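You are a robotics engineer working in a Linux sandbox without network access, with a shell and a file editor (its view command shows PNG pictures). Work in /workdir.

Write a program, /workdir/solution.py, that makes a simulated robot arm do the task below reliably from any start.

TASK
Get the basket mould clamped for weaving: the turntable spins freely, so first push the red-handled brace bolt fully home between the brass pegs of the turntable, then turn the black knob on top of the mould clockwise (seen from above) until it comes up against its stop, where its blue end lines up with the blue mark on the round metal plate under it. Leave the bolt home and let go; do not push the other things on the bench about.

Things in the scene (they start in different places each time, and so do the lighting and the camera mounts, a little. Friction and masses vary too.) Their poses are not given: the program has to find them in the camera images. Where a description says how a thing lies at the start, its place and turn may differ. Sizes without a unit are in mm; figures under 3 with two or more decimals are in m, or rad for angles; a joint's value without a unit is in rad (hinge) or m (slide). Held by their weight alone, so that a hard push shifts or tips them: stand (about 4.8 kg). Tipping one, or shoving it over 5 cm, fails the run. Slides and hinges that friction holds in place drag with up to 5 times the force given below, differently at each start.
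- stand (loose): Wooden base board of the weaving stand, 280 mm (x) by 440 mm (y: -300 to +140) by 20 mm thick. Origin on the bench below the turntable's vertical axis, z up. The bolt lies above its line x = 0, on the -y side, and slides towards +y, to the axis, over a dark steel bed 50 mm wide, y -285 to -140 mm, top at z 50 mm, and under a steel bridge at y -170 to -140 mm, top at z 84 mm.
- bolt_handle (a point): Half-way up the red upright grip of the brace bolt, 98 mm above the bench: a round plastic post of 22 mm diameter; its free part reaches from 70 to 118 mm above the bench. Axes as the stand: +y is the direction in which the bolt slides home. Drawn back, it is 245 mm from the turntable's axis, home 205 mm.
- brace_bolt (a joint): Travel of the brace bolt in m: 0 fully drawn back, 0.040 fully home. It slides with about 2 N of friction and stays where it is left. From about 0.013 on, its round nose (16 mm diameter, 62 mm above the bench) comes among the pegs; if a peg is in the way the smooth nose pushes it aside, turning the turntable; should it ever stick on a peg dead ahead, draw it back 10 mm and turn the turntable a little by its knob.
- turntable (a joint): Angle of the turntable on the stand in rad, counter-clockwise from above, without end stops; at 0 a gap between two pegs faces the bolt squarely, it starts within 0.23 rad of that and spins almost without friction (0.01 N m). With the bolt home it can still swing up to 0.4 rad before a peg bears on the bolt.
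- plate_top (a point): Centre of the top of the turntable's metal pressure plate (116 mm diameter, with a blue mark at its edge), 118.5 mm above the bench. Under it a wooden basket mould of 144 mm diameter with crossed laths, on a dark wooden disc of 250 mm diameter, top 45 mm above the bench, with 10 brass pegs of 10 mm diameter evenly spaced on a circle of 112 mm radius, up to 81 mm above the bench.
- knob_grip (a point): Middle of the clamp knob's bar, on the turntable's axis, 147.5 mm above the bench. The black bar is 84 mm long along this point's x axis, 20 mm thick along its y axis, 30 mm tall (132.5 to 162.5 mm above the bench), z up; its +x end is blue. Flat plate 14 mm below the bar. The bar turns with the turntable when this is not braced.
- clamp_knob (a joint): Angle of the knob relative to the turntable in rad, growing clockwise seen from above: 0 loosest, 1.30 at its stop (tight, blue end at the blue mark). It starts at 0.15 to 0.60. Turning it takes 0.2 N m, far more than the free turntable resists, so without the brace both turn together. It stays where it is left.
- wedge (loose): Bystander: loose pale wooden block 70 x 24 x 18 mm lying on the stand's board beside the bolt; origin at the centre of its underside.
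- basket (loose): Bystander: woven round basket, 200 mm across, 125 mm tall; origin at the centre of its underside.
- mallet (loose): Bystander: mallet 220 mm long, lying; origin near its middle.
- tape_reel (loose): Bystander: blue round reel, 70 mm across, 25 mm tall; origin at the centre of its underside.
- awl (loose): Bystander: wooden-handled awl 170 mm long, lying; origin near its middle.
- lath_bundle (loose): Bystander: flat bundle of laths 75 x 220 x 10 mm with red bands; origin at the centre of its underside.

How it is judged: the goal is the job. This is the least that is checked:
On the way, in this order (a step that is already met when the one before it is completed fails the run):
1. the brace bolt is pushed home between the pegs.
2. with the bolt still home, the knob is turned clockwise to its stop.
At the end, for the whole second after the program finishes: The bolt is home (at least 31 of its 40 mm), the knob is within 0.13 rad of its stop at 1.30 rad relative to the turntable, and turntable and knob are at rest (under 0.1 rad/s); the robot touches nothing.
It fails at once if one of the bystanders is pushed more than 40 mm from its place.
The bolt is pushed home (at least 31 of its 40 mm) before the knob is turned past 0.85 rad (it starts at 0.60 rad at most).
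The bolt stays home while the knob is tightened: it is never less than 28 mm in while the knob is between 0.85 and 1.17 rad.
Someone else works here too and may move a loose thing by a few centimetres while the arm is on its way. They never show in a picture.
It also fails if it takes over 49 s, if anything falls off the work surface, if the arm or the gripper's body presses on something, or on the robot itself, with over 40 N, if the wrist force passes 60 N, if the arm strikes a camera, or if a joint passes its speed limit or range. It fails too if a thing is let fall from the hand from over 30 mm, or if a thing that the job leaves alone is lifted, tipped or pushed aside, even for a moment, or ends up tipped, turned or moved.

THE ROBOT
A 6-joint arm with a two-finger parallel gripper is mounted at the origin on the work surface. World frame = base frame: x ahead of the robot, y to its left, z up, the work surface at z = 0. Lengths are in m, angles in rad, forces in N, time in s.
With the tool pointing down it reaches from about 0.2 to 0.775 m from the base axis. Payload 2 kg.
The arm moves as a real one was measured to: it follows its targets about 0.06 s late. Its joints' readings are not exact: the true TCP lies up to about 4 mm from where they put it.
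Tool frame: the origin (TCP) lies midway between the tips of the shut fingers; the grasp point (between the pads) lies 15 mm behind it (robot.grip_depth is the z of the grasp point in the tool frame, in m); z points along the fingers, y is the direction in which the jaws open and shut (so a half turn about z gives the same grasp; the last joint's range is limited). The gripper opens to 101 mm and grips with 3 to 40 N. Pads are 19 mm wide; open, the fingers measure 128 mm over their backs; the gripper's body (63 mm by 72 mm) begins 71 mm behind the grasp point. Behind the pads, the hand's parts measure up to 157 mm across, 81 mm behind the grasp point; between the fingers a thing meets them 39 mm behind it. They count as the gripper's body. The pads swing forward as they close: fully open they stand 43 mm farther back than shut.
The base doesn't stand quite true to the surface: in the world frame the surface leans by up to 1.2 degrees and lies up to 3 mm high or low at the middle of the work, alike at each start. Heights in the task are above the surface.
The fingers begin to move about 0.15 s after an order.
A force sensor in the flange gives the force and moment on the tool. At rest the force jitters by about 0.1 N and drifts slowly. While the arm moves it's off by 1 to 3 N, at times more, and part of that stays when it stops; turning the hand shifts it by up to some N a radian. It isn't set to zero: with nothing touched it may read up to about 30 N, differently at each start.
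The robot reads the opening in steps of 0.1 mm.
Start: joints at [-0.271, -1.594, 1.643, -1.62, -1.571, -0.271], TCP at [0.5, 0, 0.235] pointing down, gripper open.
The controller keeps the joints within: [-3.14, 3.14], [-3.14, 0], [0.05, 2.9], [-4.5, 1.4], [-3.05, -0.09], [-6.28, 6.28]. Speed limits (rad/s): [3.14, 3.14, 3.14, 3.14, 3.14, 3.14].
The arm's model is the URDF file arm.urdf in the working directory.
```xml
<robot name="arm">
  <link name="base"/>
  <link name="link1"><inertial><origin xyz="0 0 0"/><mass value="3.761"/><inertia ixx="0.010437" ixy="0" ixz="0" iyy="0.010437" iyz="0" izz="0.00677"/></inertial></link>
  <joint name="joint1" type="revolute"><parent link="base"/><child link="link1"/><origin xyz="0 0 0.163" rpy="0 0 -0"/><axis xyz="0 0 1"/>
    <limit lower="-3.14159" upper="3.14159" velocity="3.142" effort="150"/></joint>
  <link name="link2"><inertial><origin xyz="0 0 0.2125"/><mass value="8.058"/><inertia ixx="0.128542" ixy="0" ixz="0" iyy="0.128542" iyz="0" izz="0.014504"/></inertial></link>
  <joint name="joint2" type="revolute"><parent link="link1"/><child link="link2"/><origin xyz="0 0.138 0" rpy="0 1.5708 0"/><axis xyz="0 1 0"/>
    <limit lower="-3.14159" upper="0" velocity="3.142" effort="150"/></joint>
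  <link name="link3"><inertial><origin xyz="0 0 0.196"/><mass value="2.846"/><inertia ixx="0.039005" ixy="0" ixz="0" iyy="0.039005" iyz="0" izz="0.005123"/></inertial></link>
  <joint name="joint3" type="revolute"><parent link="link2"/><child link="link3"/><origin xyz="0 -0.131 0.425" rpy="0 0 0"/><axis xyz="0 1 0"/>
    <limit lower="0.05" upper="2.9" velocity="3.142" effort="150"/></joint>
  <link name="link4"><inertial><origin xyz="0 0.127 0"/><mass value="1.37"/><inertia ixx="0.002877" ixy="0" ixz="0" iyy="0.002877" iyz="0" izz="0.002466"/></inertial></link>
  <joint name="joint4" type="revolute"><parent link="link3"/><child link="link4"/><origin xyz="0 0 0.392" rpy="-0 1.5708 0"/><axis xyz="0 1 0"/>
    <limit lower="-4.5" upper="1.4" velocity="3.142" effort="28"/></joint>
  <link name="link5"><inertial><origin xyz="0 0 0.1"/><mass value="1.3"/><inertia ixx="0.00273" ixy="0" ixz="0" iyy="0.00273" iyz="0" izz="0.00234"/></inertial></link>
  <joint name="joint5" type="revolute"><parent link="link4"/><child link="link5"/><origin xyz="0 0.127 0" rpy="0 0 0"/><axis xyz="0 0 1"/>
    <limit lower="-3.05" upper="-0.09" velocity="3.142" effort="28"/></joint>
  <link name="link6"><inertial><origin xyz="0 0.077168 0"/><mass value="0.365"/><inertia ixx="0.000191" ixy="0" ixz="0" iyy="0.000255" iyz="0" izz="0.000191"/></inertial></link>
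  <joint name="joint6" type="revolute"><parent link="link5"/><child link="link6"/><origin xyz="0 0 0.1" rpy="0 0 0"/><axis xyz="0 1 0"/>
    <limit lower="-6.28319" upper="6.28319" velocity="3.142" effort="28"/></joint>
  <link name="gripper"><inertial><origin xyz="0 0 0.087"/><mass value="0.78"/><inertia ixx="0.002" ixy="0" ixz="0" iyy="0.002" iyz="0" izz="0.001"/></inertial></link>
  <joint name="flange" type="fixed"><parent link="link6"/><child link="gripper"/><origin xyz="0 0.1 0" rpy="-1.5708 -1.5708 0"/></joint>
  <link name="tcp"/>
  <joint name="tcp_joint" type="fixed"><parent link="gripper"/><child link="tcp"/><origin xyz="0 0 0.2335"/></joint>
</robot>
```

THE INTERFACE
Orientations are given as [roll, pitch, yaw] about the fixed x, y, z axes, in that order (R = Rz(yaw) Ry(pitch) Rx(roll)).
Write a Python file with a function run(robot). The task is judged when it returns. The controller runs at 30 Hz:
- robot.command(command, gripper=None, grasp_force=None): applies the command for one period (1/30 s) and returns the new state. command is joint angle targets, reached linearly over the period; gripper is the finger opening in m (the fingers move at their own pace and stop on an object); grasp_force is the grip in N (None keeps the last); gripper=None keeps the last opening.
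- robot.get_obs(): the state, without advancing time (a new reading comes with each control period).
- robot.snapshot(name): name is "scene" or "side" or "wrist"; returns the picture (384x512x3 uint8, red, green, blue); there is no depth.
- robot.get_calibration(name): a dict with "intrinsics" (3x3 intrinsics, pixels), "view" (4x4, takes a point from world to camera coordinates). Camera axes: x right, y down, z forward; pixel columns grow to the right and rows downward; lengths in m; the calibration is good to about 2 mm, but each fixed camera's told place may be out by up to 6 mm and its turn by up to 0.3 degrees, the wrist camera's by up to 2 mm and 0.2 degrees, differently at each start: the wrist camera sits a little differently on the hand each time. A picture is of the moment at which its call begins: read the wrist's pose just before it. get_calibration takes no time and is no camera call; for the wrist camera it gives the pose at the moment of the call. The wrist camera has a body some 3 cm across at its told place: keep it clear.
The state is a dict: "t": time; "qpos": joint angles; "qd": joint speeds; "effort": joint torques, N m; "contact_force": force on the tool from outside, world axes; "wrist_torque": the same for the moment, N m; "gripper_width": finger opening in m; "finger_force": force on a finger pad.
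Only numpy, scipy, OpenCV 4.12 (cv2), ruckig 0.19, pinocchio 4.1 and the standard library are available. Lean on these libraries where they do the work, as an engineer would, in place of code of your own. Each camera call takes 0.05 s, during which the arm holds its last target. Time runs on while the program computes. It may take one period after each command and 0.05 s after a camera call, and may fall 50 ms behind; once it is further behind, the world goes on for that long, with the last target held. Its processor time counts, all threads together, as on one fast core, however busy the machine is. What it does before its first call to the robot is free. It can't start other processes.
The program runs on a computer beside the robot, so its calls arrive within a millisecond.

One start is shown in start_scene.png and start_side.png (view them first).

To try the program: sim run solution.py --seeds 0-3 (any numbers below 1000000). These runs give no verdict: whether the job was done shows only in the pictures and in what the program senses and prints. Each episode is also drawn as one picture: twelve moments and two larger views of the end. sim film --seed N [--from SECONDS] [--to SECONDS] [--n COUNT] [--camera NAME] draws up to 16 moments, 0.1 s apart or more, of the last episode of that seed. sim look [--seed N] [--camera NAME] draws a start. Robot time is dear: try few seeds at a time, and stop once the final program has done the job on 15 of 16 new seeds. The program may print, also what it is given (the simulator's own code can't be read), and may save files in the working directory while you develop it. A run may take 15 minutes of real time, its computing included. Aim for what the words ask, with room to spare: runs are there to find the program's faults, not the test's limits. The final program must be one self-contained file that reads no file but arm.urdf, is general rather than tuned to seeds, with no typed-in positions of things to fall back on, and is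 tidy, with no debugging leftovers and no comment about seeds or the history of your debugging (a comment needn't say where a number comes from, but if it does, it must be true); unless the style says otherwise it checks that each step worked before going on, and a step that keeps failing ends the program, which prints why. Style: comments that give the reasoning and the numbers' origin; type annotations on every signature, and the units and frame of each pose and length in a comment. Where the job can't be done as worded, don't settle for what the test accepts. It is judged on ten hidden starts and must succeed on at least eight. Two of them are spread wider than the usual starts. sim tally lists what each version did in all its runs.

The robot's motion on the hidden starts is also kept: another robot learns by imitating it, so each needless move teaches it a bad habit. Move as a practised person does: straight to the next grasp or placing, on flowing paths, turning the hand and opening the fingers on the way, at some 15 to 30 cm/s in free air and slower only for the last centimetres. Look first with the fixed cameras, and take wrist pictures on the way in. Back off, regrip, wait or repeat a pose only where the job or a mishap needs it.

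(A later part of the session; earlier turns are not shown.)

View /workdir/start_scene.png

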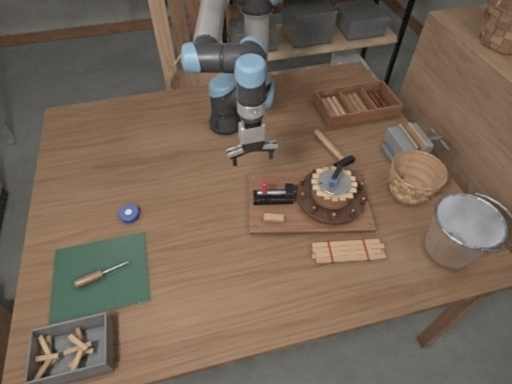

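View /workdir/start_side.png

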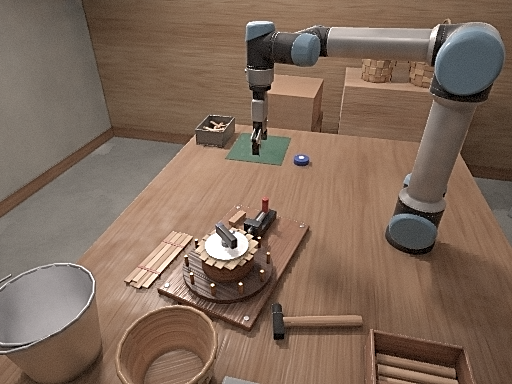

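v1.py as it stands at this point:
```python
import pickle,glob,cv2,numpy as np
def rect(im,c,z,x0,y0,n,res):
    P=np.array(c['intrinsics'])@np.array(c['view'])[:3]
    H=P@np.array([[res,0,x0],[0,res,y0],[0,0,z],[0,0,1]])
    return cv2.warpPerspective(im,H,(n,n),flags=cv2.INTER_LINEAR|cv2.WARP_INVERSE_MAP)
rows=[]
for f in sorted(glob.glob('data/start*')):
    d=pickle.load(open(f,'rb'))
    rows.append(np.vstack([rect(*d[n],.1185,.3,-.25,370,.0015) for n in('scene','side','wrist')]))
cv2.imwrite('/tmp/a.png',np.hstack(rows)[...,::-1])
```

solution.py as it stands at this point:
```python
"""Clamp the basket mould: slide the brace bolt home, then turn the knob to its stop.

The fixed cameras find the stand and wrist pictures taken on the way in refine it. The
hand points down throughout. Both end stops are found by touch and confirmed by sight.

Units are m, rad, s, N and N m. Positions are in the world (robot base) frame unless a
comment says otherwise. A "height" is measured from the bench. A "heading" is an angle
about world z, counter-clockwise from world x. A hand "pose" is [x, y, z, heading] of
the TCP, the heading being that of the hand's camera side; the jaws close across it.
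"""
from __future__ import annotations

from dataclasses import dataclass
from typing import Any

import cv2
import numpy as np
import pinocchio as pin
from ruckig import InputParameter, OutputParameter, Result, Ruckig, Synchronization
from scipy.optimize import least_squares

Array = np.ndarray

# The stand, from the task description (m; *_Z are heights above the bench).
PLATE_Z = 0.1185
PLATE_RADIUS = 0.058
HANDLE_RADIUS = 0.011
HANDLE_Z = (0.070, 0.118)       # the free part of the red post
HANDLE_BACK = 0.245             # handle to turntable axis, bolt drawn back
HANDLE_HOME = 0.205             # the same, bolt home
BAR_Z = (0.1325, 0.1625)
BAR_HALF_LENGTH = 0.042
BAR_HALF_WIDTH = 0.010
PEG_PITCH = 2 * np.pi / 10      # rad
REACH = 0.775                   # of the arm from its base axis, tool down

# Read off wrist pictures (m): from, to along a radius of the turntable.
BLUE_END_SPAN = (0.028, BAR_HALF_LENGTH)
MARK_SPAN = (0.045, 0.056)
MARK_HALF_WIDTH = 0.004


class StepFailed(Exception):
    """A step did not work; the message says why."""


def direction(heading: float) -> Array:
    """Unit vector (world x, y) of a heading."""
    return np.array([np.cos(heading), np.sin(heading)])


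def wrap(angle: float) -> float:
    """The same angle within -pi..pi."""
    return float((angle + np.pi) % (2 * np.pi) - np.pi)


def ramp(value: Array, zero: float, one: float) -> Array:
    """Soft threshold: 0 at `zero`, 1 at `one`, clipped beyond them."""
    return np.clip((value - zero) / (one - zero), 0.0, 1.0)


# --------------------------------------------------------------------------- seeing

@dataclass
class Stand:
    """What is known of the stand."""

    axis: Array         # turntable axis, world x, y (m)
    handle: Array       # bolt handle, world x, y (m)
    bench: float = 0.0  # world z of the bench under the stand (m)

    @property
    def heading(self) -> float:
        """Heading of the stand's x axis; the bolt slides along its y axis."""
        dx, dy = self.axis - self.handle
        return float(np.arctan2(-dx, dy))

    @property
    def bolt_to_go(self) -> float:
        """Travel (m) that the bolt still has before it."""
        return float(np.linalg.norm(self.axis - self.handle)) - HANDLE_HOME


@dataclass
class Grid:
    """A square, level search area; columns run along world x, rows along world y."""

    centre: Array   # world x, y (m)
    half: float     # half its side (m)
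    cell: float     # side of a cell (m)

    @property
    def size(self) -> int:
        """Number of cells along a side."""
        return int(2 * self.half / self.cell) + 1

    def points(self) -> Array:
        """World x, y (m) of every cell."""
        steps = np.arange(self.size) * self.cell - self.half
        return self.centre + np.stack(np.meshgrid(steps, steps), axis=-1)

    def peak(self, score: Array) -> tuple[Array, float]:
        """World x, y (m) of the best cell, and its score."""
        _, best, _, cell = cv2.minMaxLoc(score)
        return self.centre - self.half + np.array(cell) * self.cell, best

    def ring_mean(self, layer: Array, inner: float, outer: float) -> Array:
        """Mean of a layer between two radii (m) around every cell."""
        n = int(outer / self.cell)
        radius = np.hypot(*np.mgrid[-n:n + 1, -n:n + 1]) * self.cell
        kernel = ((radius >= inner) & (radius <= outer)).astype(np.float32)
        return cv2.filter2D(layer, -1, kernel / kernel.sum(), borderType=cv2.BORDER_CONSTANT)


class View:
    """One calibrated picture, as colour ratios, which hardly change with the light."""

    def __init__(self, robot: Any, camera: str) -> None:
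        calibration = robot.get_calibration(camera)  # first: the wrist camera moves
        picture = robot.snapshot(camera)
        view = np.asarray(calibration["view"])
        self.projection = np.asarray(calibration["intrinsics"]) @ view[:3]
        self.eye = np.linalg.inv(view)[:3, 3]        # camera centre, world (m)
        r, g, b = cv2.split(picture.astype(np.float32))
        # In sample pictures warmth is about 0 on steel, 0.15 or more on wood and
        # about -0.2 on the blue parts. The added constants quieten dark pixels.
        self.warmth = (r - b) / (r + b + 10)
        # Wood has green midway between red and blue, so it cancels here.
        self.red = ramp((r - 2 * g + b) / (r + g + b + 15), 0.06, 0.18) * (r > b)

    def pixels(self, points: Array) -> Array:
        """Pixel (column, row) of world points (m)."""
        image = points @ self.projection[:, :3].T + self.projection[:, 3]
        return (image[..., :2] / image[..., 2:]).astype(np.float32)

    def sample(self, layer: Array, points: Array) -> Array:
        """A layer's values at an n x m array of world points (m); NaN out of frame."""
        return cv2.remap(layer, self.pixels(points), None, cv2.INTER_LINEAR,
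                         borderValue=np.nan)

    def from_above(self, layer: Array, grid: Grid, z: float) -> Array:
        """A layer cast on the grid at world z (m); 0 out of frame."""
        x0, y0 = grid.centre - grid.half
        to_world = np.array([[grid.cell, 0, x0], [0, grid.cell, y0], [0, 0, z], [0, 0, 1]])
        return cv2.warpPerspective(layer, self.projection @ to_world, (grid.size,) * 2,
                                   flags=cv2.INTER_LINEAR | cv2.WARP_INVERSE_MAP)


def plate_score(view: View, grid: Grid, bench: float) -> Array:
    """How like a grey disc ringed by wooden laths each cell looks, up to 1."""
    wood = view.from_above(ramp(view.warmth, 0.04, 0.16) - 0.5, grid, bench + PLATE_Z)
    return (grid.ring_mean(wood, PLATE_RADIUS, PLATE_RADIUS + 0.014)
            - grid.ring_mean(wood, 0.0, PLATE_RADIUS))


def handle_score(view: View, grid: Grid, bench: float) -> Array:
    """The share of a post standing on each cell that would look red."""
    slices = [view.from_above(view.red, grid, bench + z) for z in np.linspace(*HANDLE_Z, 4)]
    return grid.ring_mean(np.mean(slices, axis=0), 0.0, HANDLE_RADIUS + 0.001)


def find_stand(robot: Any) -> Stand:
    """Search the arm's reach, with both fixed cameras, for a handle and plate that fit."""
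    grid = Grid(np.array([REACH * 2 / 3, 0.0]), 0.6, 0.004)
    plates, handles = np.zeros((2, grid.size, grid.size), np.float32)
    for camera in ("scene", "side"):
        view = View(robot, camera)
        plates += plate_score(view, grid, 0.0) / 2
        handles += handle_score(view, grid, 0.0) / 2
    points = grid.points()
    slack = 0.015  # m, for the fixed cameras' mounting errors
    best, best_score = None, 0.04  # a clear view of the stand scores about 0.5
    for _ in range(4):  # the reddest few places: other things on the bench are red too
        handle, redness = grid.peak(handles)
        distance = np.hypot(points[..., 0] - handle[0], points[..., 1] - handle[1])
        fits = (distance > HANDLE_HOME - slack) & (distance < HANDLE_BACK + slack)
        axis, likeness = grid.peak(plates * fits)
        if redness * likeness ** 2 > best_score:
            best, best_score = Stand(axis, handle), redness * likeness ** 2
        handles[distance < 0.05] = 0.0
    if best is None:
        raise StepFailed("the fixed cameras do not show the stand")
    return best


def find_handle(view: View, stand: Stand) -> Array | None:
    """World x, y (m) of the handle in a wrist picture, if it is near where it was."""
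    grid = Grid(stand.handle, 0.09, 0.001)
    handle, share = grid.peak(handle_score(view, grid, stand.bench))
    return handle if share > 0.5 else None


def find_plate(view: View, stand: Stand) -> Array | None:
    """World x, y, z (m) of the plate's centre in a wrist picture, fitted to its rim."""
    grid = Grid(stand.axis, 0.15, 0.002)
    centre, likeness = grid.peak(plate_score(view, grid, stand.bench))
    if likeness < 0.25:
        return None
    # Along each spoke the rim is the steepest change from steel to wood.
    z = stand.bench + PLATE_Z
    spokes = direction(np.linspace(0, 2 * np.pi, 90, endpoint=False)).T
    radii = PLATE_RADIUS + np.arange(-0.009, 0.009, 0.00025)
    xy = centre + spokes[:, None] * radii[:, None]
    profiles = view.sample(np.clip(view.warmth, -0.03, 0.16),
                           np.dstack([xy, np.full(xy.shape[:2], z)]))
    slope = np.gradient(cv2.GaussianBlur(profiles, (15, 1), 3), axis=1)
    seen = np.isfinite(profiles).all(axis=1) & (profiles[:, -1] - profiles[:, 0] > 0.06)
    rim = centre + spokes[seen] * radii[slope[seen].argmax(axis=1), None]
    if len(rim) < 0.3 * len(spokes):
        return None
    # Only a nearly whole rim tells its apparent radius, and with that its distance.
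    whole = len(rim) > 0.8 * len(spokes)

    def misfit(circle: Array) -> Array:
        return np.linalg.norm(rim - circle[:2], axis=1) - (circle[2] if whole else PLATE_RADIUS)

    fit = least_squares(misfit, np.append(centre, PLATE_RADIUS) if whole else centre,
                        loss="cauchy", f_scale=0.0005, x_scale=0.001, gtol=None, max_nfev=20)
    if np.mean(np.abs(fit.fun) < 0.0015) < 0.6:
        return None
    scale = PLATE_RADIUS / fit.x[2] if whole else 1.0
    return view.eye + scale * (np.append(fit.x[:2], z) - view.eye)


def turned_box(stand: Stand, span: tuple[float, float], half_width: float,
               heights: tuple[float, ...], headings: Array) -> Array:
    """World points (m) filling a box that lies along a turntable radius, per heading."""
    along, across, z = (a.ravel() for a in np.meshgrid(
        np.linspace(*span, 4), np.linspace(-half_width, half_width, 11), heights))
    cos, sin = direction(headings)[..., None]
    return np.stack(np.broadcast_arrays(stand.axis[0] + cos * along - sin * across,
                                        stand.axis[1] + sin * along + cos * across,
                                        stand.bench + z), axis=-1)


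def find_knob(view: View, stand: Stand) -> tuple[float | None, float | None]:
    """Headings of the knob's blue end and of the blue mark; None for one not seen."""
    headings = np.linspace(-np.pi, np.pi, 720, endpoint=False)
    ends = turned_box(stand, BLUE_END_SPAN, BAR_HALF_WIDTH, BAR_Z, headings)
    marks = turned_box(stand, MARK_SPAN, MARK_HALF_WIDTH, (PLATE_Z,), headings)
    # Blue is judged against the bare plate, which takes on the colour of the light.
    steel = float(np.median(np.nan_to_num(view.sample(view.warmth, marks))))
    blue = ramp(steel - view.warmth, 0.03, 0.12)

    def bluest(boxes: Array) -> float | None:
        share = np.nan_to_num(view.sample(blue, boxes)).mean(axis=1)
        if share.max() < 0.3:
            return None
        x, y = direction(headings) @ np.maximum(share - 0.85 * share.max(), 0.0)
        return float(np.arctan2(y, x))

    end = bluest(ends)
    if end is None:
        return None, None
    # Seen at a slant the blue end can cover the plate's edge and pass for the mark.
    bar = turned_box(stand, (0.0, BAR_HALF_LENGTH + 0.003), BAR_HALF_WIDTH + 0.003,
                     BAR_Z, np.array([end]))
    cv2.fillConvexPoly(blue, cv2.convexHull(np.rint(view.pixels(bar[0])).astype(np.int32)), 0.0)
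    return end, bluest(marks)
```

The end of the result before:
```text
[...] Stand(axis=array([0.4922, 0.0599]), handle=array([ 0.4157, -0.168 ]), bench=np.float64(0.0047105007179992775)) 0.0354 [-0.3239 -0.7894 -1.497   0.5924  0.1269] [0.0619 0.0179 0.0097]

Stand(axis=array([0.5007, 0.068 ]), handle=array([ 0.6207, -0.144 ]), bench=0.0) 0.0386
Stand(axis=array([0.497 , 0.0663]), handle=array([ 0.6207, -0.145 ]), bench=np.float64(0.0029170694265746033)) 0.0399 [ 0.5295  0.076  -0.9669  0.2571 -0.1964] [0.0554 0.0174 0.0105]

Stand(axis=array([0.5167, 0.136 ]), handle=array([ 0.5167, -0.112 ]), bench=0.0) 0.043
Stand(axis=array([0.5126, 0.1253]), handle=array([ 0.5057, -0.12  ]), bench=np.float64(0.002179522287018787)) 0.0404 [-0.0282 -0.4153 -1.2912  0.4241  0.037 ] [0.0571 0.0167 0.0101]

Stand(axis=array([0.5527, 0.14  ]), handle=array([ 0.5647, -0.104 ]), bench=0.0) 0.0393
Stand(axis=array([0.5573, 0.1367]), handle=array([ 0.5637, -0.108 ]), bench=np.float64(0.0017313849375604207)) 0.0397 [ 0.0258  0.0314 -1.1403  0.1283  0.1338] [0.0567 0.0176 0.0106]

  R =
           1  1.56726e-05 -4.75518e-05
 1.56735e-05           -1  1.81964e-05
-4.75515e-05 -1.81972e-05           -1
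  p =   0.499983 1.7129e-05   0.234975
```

```bash
cd /workdir; cp solution.py see.part; cat > move.part <<'E'


def look(robot: Any, stand: Stand) -> Sighting:
    """Take a wrist picture and bring `stand`, which someone may have moved, up to date."""
    view = View(robot, "wrist")
    plate = find_plate(view, stand)
    if plate is not None:
        stand.handle = stand.handle + plate[:2] - stand.axis
        stand.axis, stand.bench = plate[:2], plate[2] - PLATE_Z
    handle = find_handle(view, stand)
    if handle is not None:
        stand.handle = handle
    knob, mark = (None, None) if plate is None else find_knob(view, stand)
    return Sighting(plate is not None, handle is not None, knob, mark)


# --------------------------------------------------------------------------- moving

PERIOD = 1 / 30         # s
FREE_SPEED = 0.25       # m/s
NEAR_SPEED = 0.12       # m/s, for the last centimetres down to a grasp
TURN_SPEED = 1.5        # rad/s, of the empty hand
WIDE_OPENING = 0.070    # m: 24 mm to spare on each side of the handle or the bar


class Arm:
    """Jerk-limited motion of the hand whose goal can be changed on the way."""

    def __init__(self, robot: Any) -> None:
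        self.robot = robot
        self.model = pin.buildModelFromUrdf("arm.urdf")
        self.data = self.model.createData()
        self.tcp = self.model.getFrameId("tcp")
        self.state = robot.get_obs()
        self.joints = np.array(self.state["qpos"])  # as last ordered
        self.opening: float | None = None           # m
        self.grip: float | None = None              # N
        self.planner = Ruckig(4, PERIOD)
        self.plan, self.next = InputParameter(4), OutputParameter(4)
        self.plan.current_position = self.measured_pose()
        self.plan.max_acceleration = [1.0, 1.0, 1.0, 6.0]
        self.plan.max_jerk = [10.0, 10.0, 10.0, 60.0]

    @property
    def pose(self) -> Array:
        """The hand's pose as last ordered."""
        return np.array(self.plan.current_position)

    @property
    def load(self) -> Array:
        """Force on the hand (world x, y, z; N) and moment about z (N m), not zeroed."""
        return np.append(self.state["contact_force"], self.state["wrist_torque"][2])

    def measured_pose(self) -> Array:
        """The hand's pose by the joint readings."""
        pin.framesForwardKinematics(self.model, self.data, np.asarray(self.state["qpos"]))
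        frame = self.data.oMf[self.tcp]
        return np.append(frame.translation, np.arctan2(frame.rotation[1, 0], frame.rotation[0, 0]))

    def step(self) -> bool:
        """Follow the plan for one period; True once it is finished."""
        result = self.planner.update(self.plan, self.next)
        self.next.pass_to_input(self.plan)
        pose = self.pose
        rotation = pin.rpy.rpyToMatrix(np.pi, 0.0, pose[3])
        joints = self.joints.copy()
        for _ in range(3):  # Newton steps; the last order is only millimetres away
            jacobian = pin.computeFrameJacobian(self.model, self.data, joints, self.tcp,
                                                pin.LOCAL_WORLD_ALIGNED)
            pin.framesForwardKinematics(self.model, self.data, joints)
            frame = self.data.oMf[self.tcp]
            joints += np.linalg.solve(jacobian, np.append(
                pose[:3] - frame.translation, pin.log3(rotation @ frame.rotation.T)))
        if np.any(np.abs(joints - self.joints) > 0.9 * self.model.velocityLimit * PERIOD):
            raise StepFailed("the stand is beyond the arm's safe reach")
        self.joints = joints
        self.state = self.robot.command(joints, self.opening, self.grip)
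        return result == Result.Finished

    def aim(self, goal: Array, speed: float, straight: bool) -> None:
        """Plan for a pose, along a line or with each axis arriving as soon as it can."""
        self.plan.control_interface = ControlInterface.Position
        self.plan.synchronization = Synchronization.Phase if straight else Synchronization.No
        self.plan.target_position = goal
        self.plan.target_velocity = np.zeros(4)
        self.plan.max_velocity = [speed, speed, speed, TURN_SPEED]

    def travel(self, goal: Array, within: float = 0.0, straight: bool = True) -> None:
        """Make for a pose; return `within` m of it, still moving, to flow into the next."""
        self.aim(goal, FREE_SPEED, straight)
        while not self.step():
            rest = goal - self.pose
            if np.linalg.norm(rest[:3]) < within and abs(rest[3]) < within / 0.05:
                return  # heading counts by how far it moves a finger 0.05 m out

    def drive(self, velocity: Array) -> None:
        """Move for one period at a rate of change of the pose (m/s and rad/s)."""
        self.plan.control_interface = ControlInterface.Velocity
        self.plan.synchronization = Synchronization.No
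        self.plan.target_velocity = velocity
        self.step()

    def rise(self, z: float, within: float = 0.0) -> None:
        """Go straight up to world z (m)."""
        goal = self.pose
        goal[2] = z
        self.travel(goal, within)

    def grasp(self, goal: Array, width: float, grip: float) -> bool:
        """Go down to a pose and grip (N) a thing `width` m thick; False if it isn't there."""
        unloaded = self.load
        self.aim(goal, NEAR_SPEED, straight=False)
        while not self.step():
            if self.load[2] - unloaded[2] > 8.0:  # well over the sensor's 3 N error
                return False
            if self.pose[2] - goal[2] < 0.015:    # the fingers start 0.15 s late
                self.opening, self.grip = 0.0, grip
        for _ in range(int(2.0 / PERIOD)):
            before = self.state["gripper_width"]
            self.drive(give_way(self.load - unloaded))
            now = self.state["gripper_width"]
            if self.state["finger_force"] > 0.6 * grip and abs(now - before) < 0.0003:
                return abs(now - width) < 0.005
        return False

    def release(self, opening: float) -> None:
        """Stop and open the fingers to `opening` m; return once they are off the thing."""
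        clear = min(self.state["gripper_width"] + 0.008, opening - 0.002)
        self.opening = opening
        for _ in range(int(2.0 / PERIOD)):
            self.drive(np.zeros(4))
            if self.state["gripper_width"] > clear:
                return
        raise StepFailed("the fingers do not open")


def give_way(load: Array) -> Array:
    """Hand velocity (m/s, no turn) that yields to a force beyond the sensor's error."""
    excess = load[:3] - np.clip(load[:3], -4.0, 4.0)
    return np.append(np.clip(0.0005 * excess, -0.015, 0.015), 0.0)


# -------------------------------------------------------------------------- the job

ATTEMPTS = 3
HANDLE_GRASP_Z = 0.092  # TCP height (m): 26 mm of post between the pads, tips over the bridge
KNOB_GRASP_Z = 0.137    # TCP height (m): 25 mm of bar between the pads, 18 mm over the plate
HOVER = 0.025           # m that the TCP passes above a thing's top
HOME_TOLERANCE = 0.006  # m; a bolt stuck on a peg is some 25 mm short
STOP_TOLERANCE = 0.06   # rad between blue end and mark


def reach_handle(arm: Arm, stand: Stand) -> bool:
    """Come over the handle, looking on the way, and grip it with the jaws along the slide."""
    def pose_at(height: float) -> Array:
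        return np.array([*stand.handle, stand.bench + height, stand.heading])

    arm.opening = WIDE_OPENING
    hover = HANDLE_Z[1] + HOVER
    arm.travel(pose_at(hover), within=0.08)
    look(arm.robot, stand)
    for _ in range(ATTEMPTS):
        expected = stand.handle
        arm.travel(pose_at(hover), within=0.015)
        seen = look(arm.robot, stand)
        if seen.handle and np.linalg.norm(stand.handle - expected) < 0.008:
            break
    else:
        return False
    goal = pose_at(HANDLE_GRASP_Z)
    goal[:2] += 0.003 * direction(stand.heading + np.pi / 2)
    return arm.grasp(goal, 2 * HANDLE_RADIUS, 25.0)


def slide_bolt(arm: Arm, stand: Stand) -> None:
    along = np.append(direction(stand.heading + np.pi / 2), [0.0, 0.0])
    unloaded = arm.load
    while True:
        stand.handle = arm.measured_pose()[:2]
        load = arm.load - unloaded
        resistance = -load @ along
        if resistance > 15.0 or stand.bolt_to_go < -0.008:
            return
        speed = np.clip(5.0 * (stand.bolt_to_go - 0.004), 0.012, 0.06)
        arm.drive(speed * along + give_way(load + resistance * along))


def run(robot: Any) -> None:
    arm = Arm(robot)
    stand = find_stand(robot)
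    print(stand)
    print(reach_handle(arm, stand))
    slide_bolt(arm, stand)
    print('togo', stand.bolt_to_go, arm.state['t'])
    arm.release(WIDE_OPENING)
    hover = stand.bench + BAR_Z[1] + HOVER
    arm.rise(hover, within=0.065)
    h = stand.heading - 0.375
    for w in (0.11, 0.015):
        arm.travel(np.array([*stand.axis, hover, h]), w, straight=False)
        seen = look(robot, stand)
        h = seen.knob
    print(arm.grasp(np.array([*stand.axis, stand.bench + KNOB_GRASP_Z, h]), 0.02, 40.0))
    unloaded = arm.load
    end = stand.heading - 1.3 - 0.198
    while arm.pose[3] > end - 0.25:
        load = arm.load - unloaded
        if load[3] > 1.5:
            break
        v = give_way(load); v[3] = -np.clip(4 * (arm.pose[3] - end), 0.25, 0.9)
        arm.drive(v)
    print(look(robot, stand))
    arm.release(0.05)
    arm.rise(hover + 0.02)
    print(look(robot, stand))
    s = find_stand(robot); print(s, s.bolt_to_go)
E
python3 - <<'E'
s=open('see.part').read()
s=s.replace("from ruckig import InputParameter, OutputParameter, Result, Ruckig, Synchronization","from ruckig import (ControlInterface, InputParameter, OutputParameter, Result, Ruckig,\n                    Synchronization)")
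s=s.replace('''@dataclass
class Grid:''','''@dataclass
class Sighting:
    """What one wrist picture showed."""

    plate: bool
    handle: bool
    knob: float | None  # heading of the knob's blue end
    mark: float | None  # heading of the blue mark


@dataclass
class Grid:''')
open('see.part','w').write(s)
E
cat see.part move.part > solution.py
cat > rec.part <<'E'

import pickle as _pk, time as _tm
np.set_printoptions(precision=4,suppress=True)
class _Rec:
    def __init__(s,r): s.r=r; s.log=[]; s.pics=[]
    def get_obs(s): return s.r.get_obs()
    def get_calibration(s,n): s.c=s.r.get_calibration(n); return s.c
    def snapshot(s,n):
        o=s.r.get_obs(); p=s.r.snapshot(n); s.pics.append((n,p,s.c,o)); return p
    def command(s,q,g=None,f=None):
        o=s.r.command(q,g,f); s.log.append((np.array(q),g,f,o)); return o
_look=look
def look(robot,stand):
    t=robot.get_obs()['t']; r=_look(robot,stand)
    f=lambda x:'None' if x is None else '%.3f'%x
    print('  t%.2f'%t,'P' if r.plate else '-','H' if r.handle else '-',stand.axis,stand.handle,'bench %.4f togo %.4f hd %.3f'%(stand.bench,stand.bolt_to_go,stand.heading),f(r.knob),f(r.mark)); return r
_run=run
def run(robot):
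    r=_Rec(robot)
    try: _run(r)
    finally:
        n='%06d'%(int(r.pics[0][1].sum())%1000000); print('  id',n)
        _pk.dump((r.log,r.pics),open('data/run_%s.pkl'%n,'wb'))
E
cat solution.py rec.part > dev.py; sim run dev.py --seeds 0-2
```

```text
seed 0: ran (10.73 s)
  peaks (forces smoothed over 0.04 s; joint_speed as a share of its limit): {'wrist_N': 14.04, 'joint_speed': 0.58}
  printed:
    Stand(axis=array([0.4887, 0.068 ]), handle=array([ 0.4127, -0.164 ]), bench=0.0)
      t0.70 P H [0.4914 0.0601] [ 0.4144 -0.1689] bench 0.0041 togo 0.0366 hd -0.324 -0.737 -1.485
      t0.98 - H [0.4914 0.0601] [ 0.4144 -0.1679] bench 0.0041 togo 0.0357 hd -0.326 None None
    True
    togo -0.008292821160497843 3.8
      t4.83 P H [0.4954 0.0699] [ 0.4302 -0.1247] bench 0.0041 togo 0.0002 hd -0.323 -0.791 -1.493
      t5.32 P H [0.4959 0.0705] [ 0.4307 -0.1241] bench 0.0044 togo 0.0002 hd -0.323 -0.762 -1.497
    True
      t8.33 P - [0.4992 0.0717] [ 0.434  -0.1229] bench 0.0041 togo 0.0002 hd -0.323 -1.869 -1.829
    Sighting(plate=True, handle=False, knob=-1.86896532169442, mark=-1.828521875704684)
      t9.28 P - [0.4996 0.0707] [ 0.4345 -0.1239] bench 0.0046 togo 0.0002 hd -0.323 -1.857 -1.818
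    Sighting(plate=True, handle=False, knob=-1.85714150246642, mark=-1.8180766290401893)
    Stand(axis=array([0.4887, 0.072 ]), handle=array([ 0.4287, -0.124 ]), bench=0.0) -2.195239489663492e-05
      id 505165
seed 1: ran (11.1 s)
  peaks (forces smoothed over 0.04 s; joint_speed as a share of its limit): {'wrist_N': 13.23, 'joint_speed': 0.45}
  printed:
    Stand(axis=array([0.5527, 0.02  ]), handle=array([ 0.6327, -0.208 ]), bench=0.0)
      t0.87 P H [0.5489 0.0183] [ 0.6299 -0.2127] bench 0.0042 togo 0.0398 hd 0.337 0.041 -0.790
      t1.18 - H [0.5489 0.0183] [ 0.6289 -0.2127] bench 0.0042 togo 0.0395 hd 0.333 None None
    True
    togo -0.008204550691623874 4.1
      t5.13 P H [0.5455 0.0288] [ 0.6134 -0.1664] bench 0.0045 togo 0.0016 hd 0.335 0.071 -0.788
      t5.62 P H [0.5457 0.0292] [ 0.6146 -0.166 ] bench 0.0049 togo 0.0019 hd 0.339 0.104 -0.813
    True
      t8.70 P - [0.5491 0.0319] [ 0.618  -0.1633] bench 0.0047 togo 0.0019 hd 0.339 -1.153 -1.163
    Sighting(plate=True, handle=False, knob=-1.153162609009679, mark=-1.162696290715068)
      t9.65 P - [0.5497 0.0316] [ 0.6185 -0.1636] bench 0.0046 togo 0.0019 hd 0.339 -1.160 -1.149
    Sighting(plate=True, handle=False, knob=-1.1597716454371159, mark=-1.1486331330977937)
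    Stand(axis=array([0.5487, 0.028 ]), handle=array([ 0.6167, -0.164 ]), bench=0.0) -0.0013139670964157357
      id 966998
seed 2: ran (10.6 s)
  peaks (forces smoothed over 0.04 s; joint_speed as a share of its limit): {'wrist_N': 12.83, 'joint_speed': 0.52}
  printed:
    Stand(axis=array([0.5167, 0.136 ]), handle=array([ 0.5167, -0.112 ]), bench=0.0)
      t0.50 P H [0.513  0.1242] [ 0.505  -0.1208] bench 0.0015 togo 0.0401 hd -0.033 -0.482 -1.294
      t0.82 P H [0.513  0.1249] [ 0.505  -0.1191] bench 0.0015 togo 0.0391 hd -0.033 None None
    True
    togo -0.008277275051818023 3.7333
      t4.80 P H [0.5134 0.1372] [ 0.5062 -0.0704] bench 0.0003 togo 0.0027 hd -0.035 -0.501 -1.313
      t5.28 P H [0.5132 0.1367] [ 0.507  -0.0709] bench 0.0022 togo 0.0027 hd -0.030 -0.453 -1.302
    True
      t8.20 P - [0.5168 0.1389] [ 0.5106 -0.0687] bench 0.0028 togo 0.0027 hd -0.030 -1.590 -1.541
    Sighting(plate=True, handle=False, knob=-1.590185238503154, mark=-1.541213794700841)
      t9.15 P - [0.517  0.1382] [ 0.5108 -0.0695] bench 0.0037 togo 0.0027 hd -0.030 -1.561 -1.526
    Sighting(plate=True, handle=False, knob=-1.5610359805134864, mark=-1.525655583862911)
    Stand(axis=array([0.5167, 0.14  ]), handle=array([ 0.5167, -0.064 ]), bench=0.0) -0.0010000000000000286
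      id 583650
seed 0 drawn, picture: /workdir/pics/film_8_0.png
seed 1 drawn, picture: /workdir/pics/film_8_1.png
seed 2 drawn, picture: /workdir/pics/film_8_2.png
3 run
```

```bash
cd /workdir; cat > plot.py <<'E'
import sys,pickle,numpy as np,cv2,pinocchio as pin
m=pin.buildModelFromUrdf('arm.urdf');d=m.createData();fid=m.getFrameId('tcp')
def fk(q):
    pin.framesForwardKinematics(m,d,q);f=d.oMf[fid];return np.append(f.translation,np.arctan2(f.rotation[1,0],f.rotation[0,0]))
def panel(t,Y,name,W=640,H=200):
    Y=np.array(Y).reshape(len(t),-1);im=np.full((H,W,3),255,np.uint8);lo,hi=Y.min(),Y.max()+1e-9
    X=(t/t[-1]*(W-1)).astype(int)
    for s in range(int(t[-1])+1): cv2.line(im,(int(s/t[-1]*W),0),(int(s/t[-1]*W),H),(225,)*3)
    y=lambda v:(H-5-(v-lo)/(hi-lo)*(H-25))
    cv2.line(im,(0,int(y(0))),(W,int(y(0))),(150,)*3)
    for k in range(Y.shape[1]): cv2.polylines(im,[np.c_[X,y(Y[:,k])].astype(np.int32)],False,[(0,0,220),(0,150,0),(220,0,0),(0,0,0)][k],1,cv2.LINE_AA)
    cv2.putText(im,'%s [%.3f, %.3f]'%(name,lo,hi),(5,14),0,.5,(0,0,0));return im
if __name__=='__main__':
  cols=[]
  for n in sys.argv[1:]:
    log,_=pickle.load(open(f'data/run_{n}.pkl','rb'));O=[l[3] for l in log];g=lambda k:np.array([o[k] for o in O])
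    t=g('t');P=np.array([fk(q) for q in g('qpos')]);V=np.gradient(P,t,axis=0)
    cols.append(np.vstack([panel(t,g('contact_force')-O[0]['contact_force'],n+' F'),panel(t,(g('wrist_torque')-O[0]['wrist_torque'])[:,2],'Mz'),panel(t,np.c_[g('gripper_width')*1000,g('finger_force')],'width,grip'),panel(t,np.c_[V[:,:3],np.linalg.norm(V[:,:3],axis=1)],'v'),panel(t,np.c_[V[:,3],P[:,2]*10],'w, 10z')]))
  cv2.imwrite('/tmp/a.png',np.hstack(cols))
E
python3 plot.py 505165 966998 583650
```

View /tmp/a.png

View /workdir/pics/film_8_0.png

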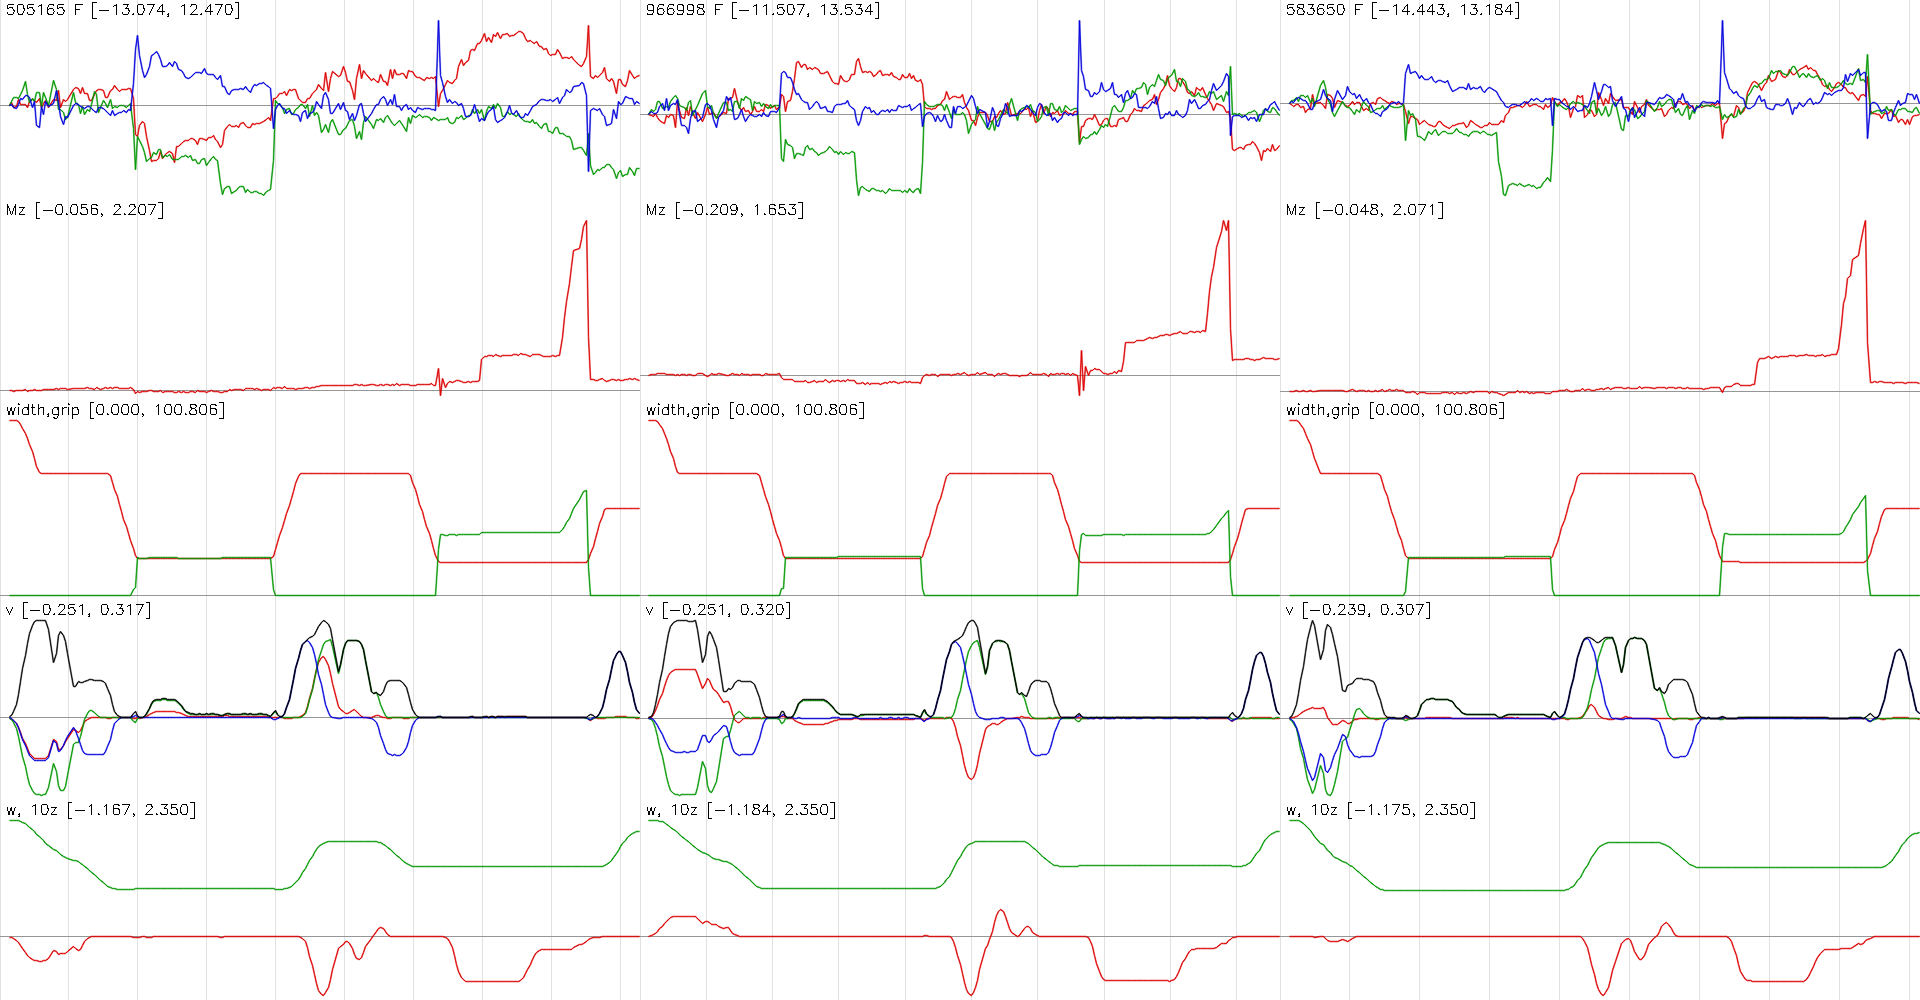

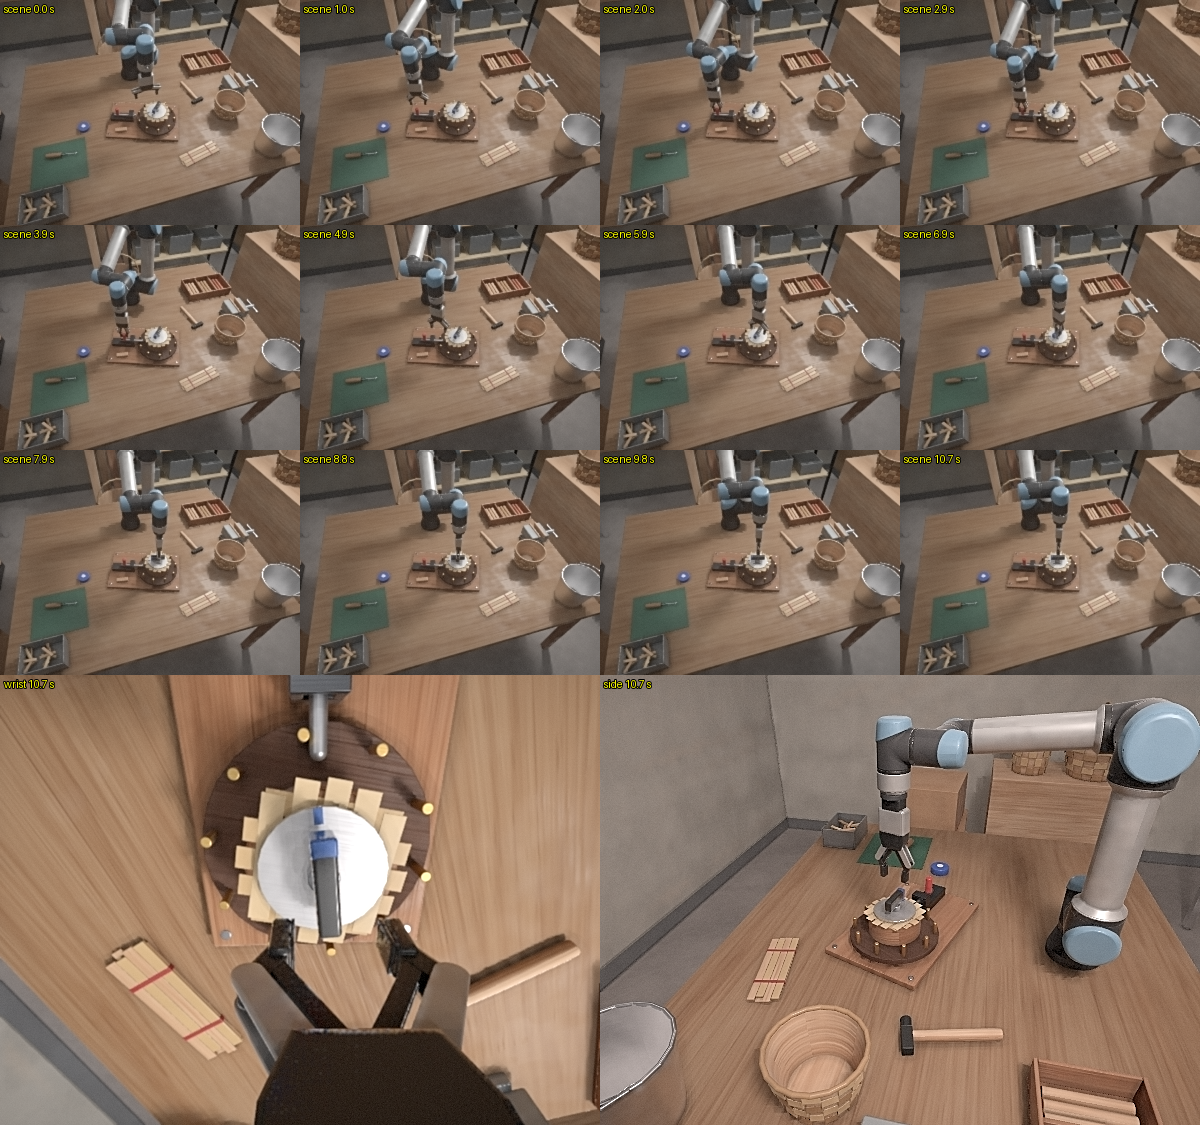

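```bash
cd /workdir; cat > t2.py <<'E'
import pickle,sys,numpy as np,cv2
import solution as S
from solution import *
np.set_printoptions(precision=4,suppress=True)
class F:
    def __init__(s,p): s.p=p;s.i=0
    def get_calibration(s,n): return s.p[s.i][2]
    def snapshot(s,n): s.i+=1; return s.p[s.i-1][1]
rows=[];rows2=[]
for n in sys.argv[1:]:
    log,pics=pickle.load(open(f'data/run_{n}.pkl','rb'));r=F(pics);s=find_stand(r);row=[];row2=[]
    for i in range(2,8):
        r.i=i;v=View(r,'wrist');g=Grid(s.axis,.15,.002);lk=g.peak(plate_score(v,g,s.bench))[1]
        r.i=i;z=look(r,s);print(n,i,round(lk,2),z)
        row.append(cv2.resize(pics[i][1],None,fx=.62,fy=.62))
        c=v.pixels(np.array([*(s.axis+.03*direction(z.knob or 0)),.15]))
        M=np.array([[3,0,160-3*c[0]],[0,3,160-3*c[1]]],float)
        a=cv2.warpAffine(pics[i][1],M,(320,320));b=cv2.warpAffine(cv2.cvtColor(np.clip(-v.warmth*700+40,0,255).astype(np.uint8),8),M,(320,320))
        if z.knob is not None:
            for p in v.pixels(turned_box(s,BLUE_END_SPAN,BAR_HALF_WIDTH,BAR_Z,np.array([z.knob]))[0]):
                for x in(a,b):cv2.circle(x,tuple(int(k) for k in M@np.append(p,1)),1,(255,0,0),-1)
        row2.append(np.vstack([a,b]))
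    rows.append(np.hstack(row));rows2.append(np.hstack(row2))
cv2.imwrite('/tmp/a.png',np.vstack(rows)[...,::-1]);cv2.imwrite('/tmp/b.png',np.vstack(rows2[:2])[...,::-1])
E
python3 t2.py 505165 583650 966998
```

View /tmp/a.png

View /tmp/b.png

```text
505165 2 0.76 Sighting(plate=True, handle=True, knob=-0.7373206762508496, mark=-1.4851176582298993)
505165 3 0.52 Sighting(plate=False, handle=True, knob=None, mark=None)
505165 4 0.63 Sighting(plate=True, handle=True, knob=-0.7906320984098986, mark=-1.4929106550844262)
505165 5 0.82 Sighting(plate=True, handle=True, knob=-0.7618100069474438, mark=-1.4970834342359864)
505165 6 0.77 Sighting(plate=True, handle=False, knob=-1.86896532169442, mark=-1.828521875704684)
505165 7 0.84 Sighting(plate=True, handle=False, knob=-1.85714150246642, mark=-1.8180766290401893)
583650 2 0.82 Sighting(plate=True, handle=True, knob=-0.4820987223170831, mark=-1.2942982404434322)
583650 3 0.51 Sighting(plate=True, handle=True, knob=None, mark=None)
583650 4 0.8 Sighting(plate=True, handle=True, knob=-0.5009158154206492, mark=-1.3125625374030976)
583650 5 0.83 Sighting(plate=True, handle=True, knob=-0.45296846057364804, mark=-1.3018294046441798)
583650 6 0.74 Sighting(plate=True, handle=False, knob=-1.590185238503154, mark=-1.541213794700841)
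583650 7 0.8 Sighting(plate=True, handle=False, knob=-1.5610359805134864, mark=-1.525655583862911)
966998 2 0.69 Sighting(plate=True, handle=True, knob=0.04080129868199679, mark=-0.7900378768235731)
966998 3 0.47 Sighting(plate=False, handle=True, knob=None, mark=None)
966998 4 0.7 Sighting(plate=True, handle=True, knob=0.07148609568104741, mark=-0.787665889949922)
966998 5 0.78 Sighting(plate=True, handle=True, knob=0.10375662860624171, mark=-0.8125432118411741)
966998 6 0.64 Sighting(plate=True, handle=False, knob=-1.153162609009679, mark=-1.162696290715068)
966998 7 0.74 Sighting(plate=True, handle=False, knob=-1.1597716454371159, mark=-1.1486331330977937)
```

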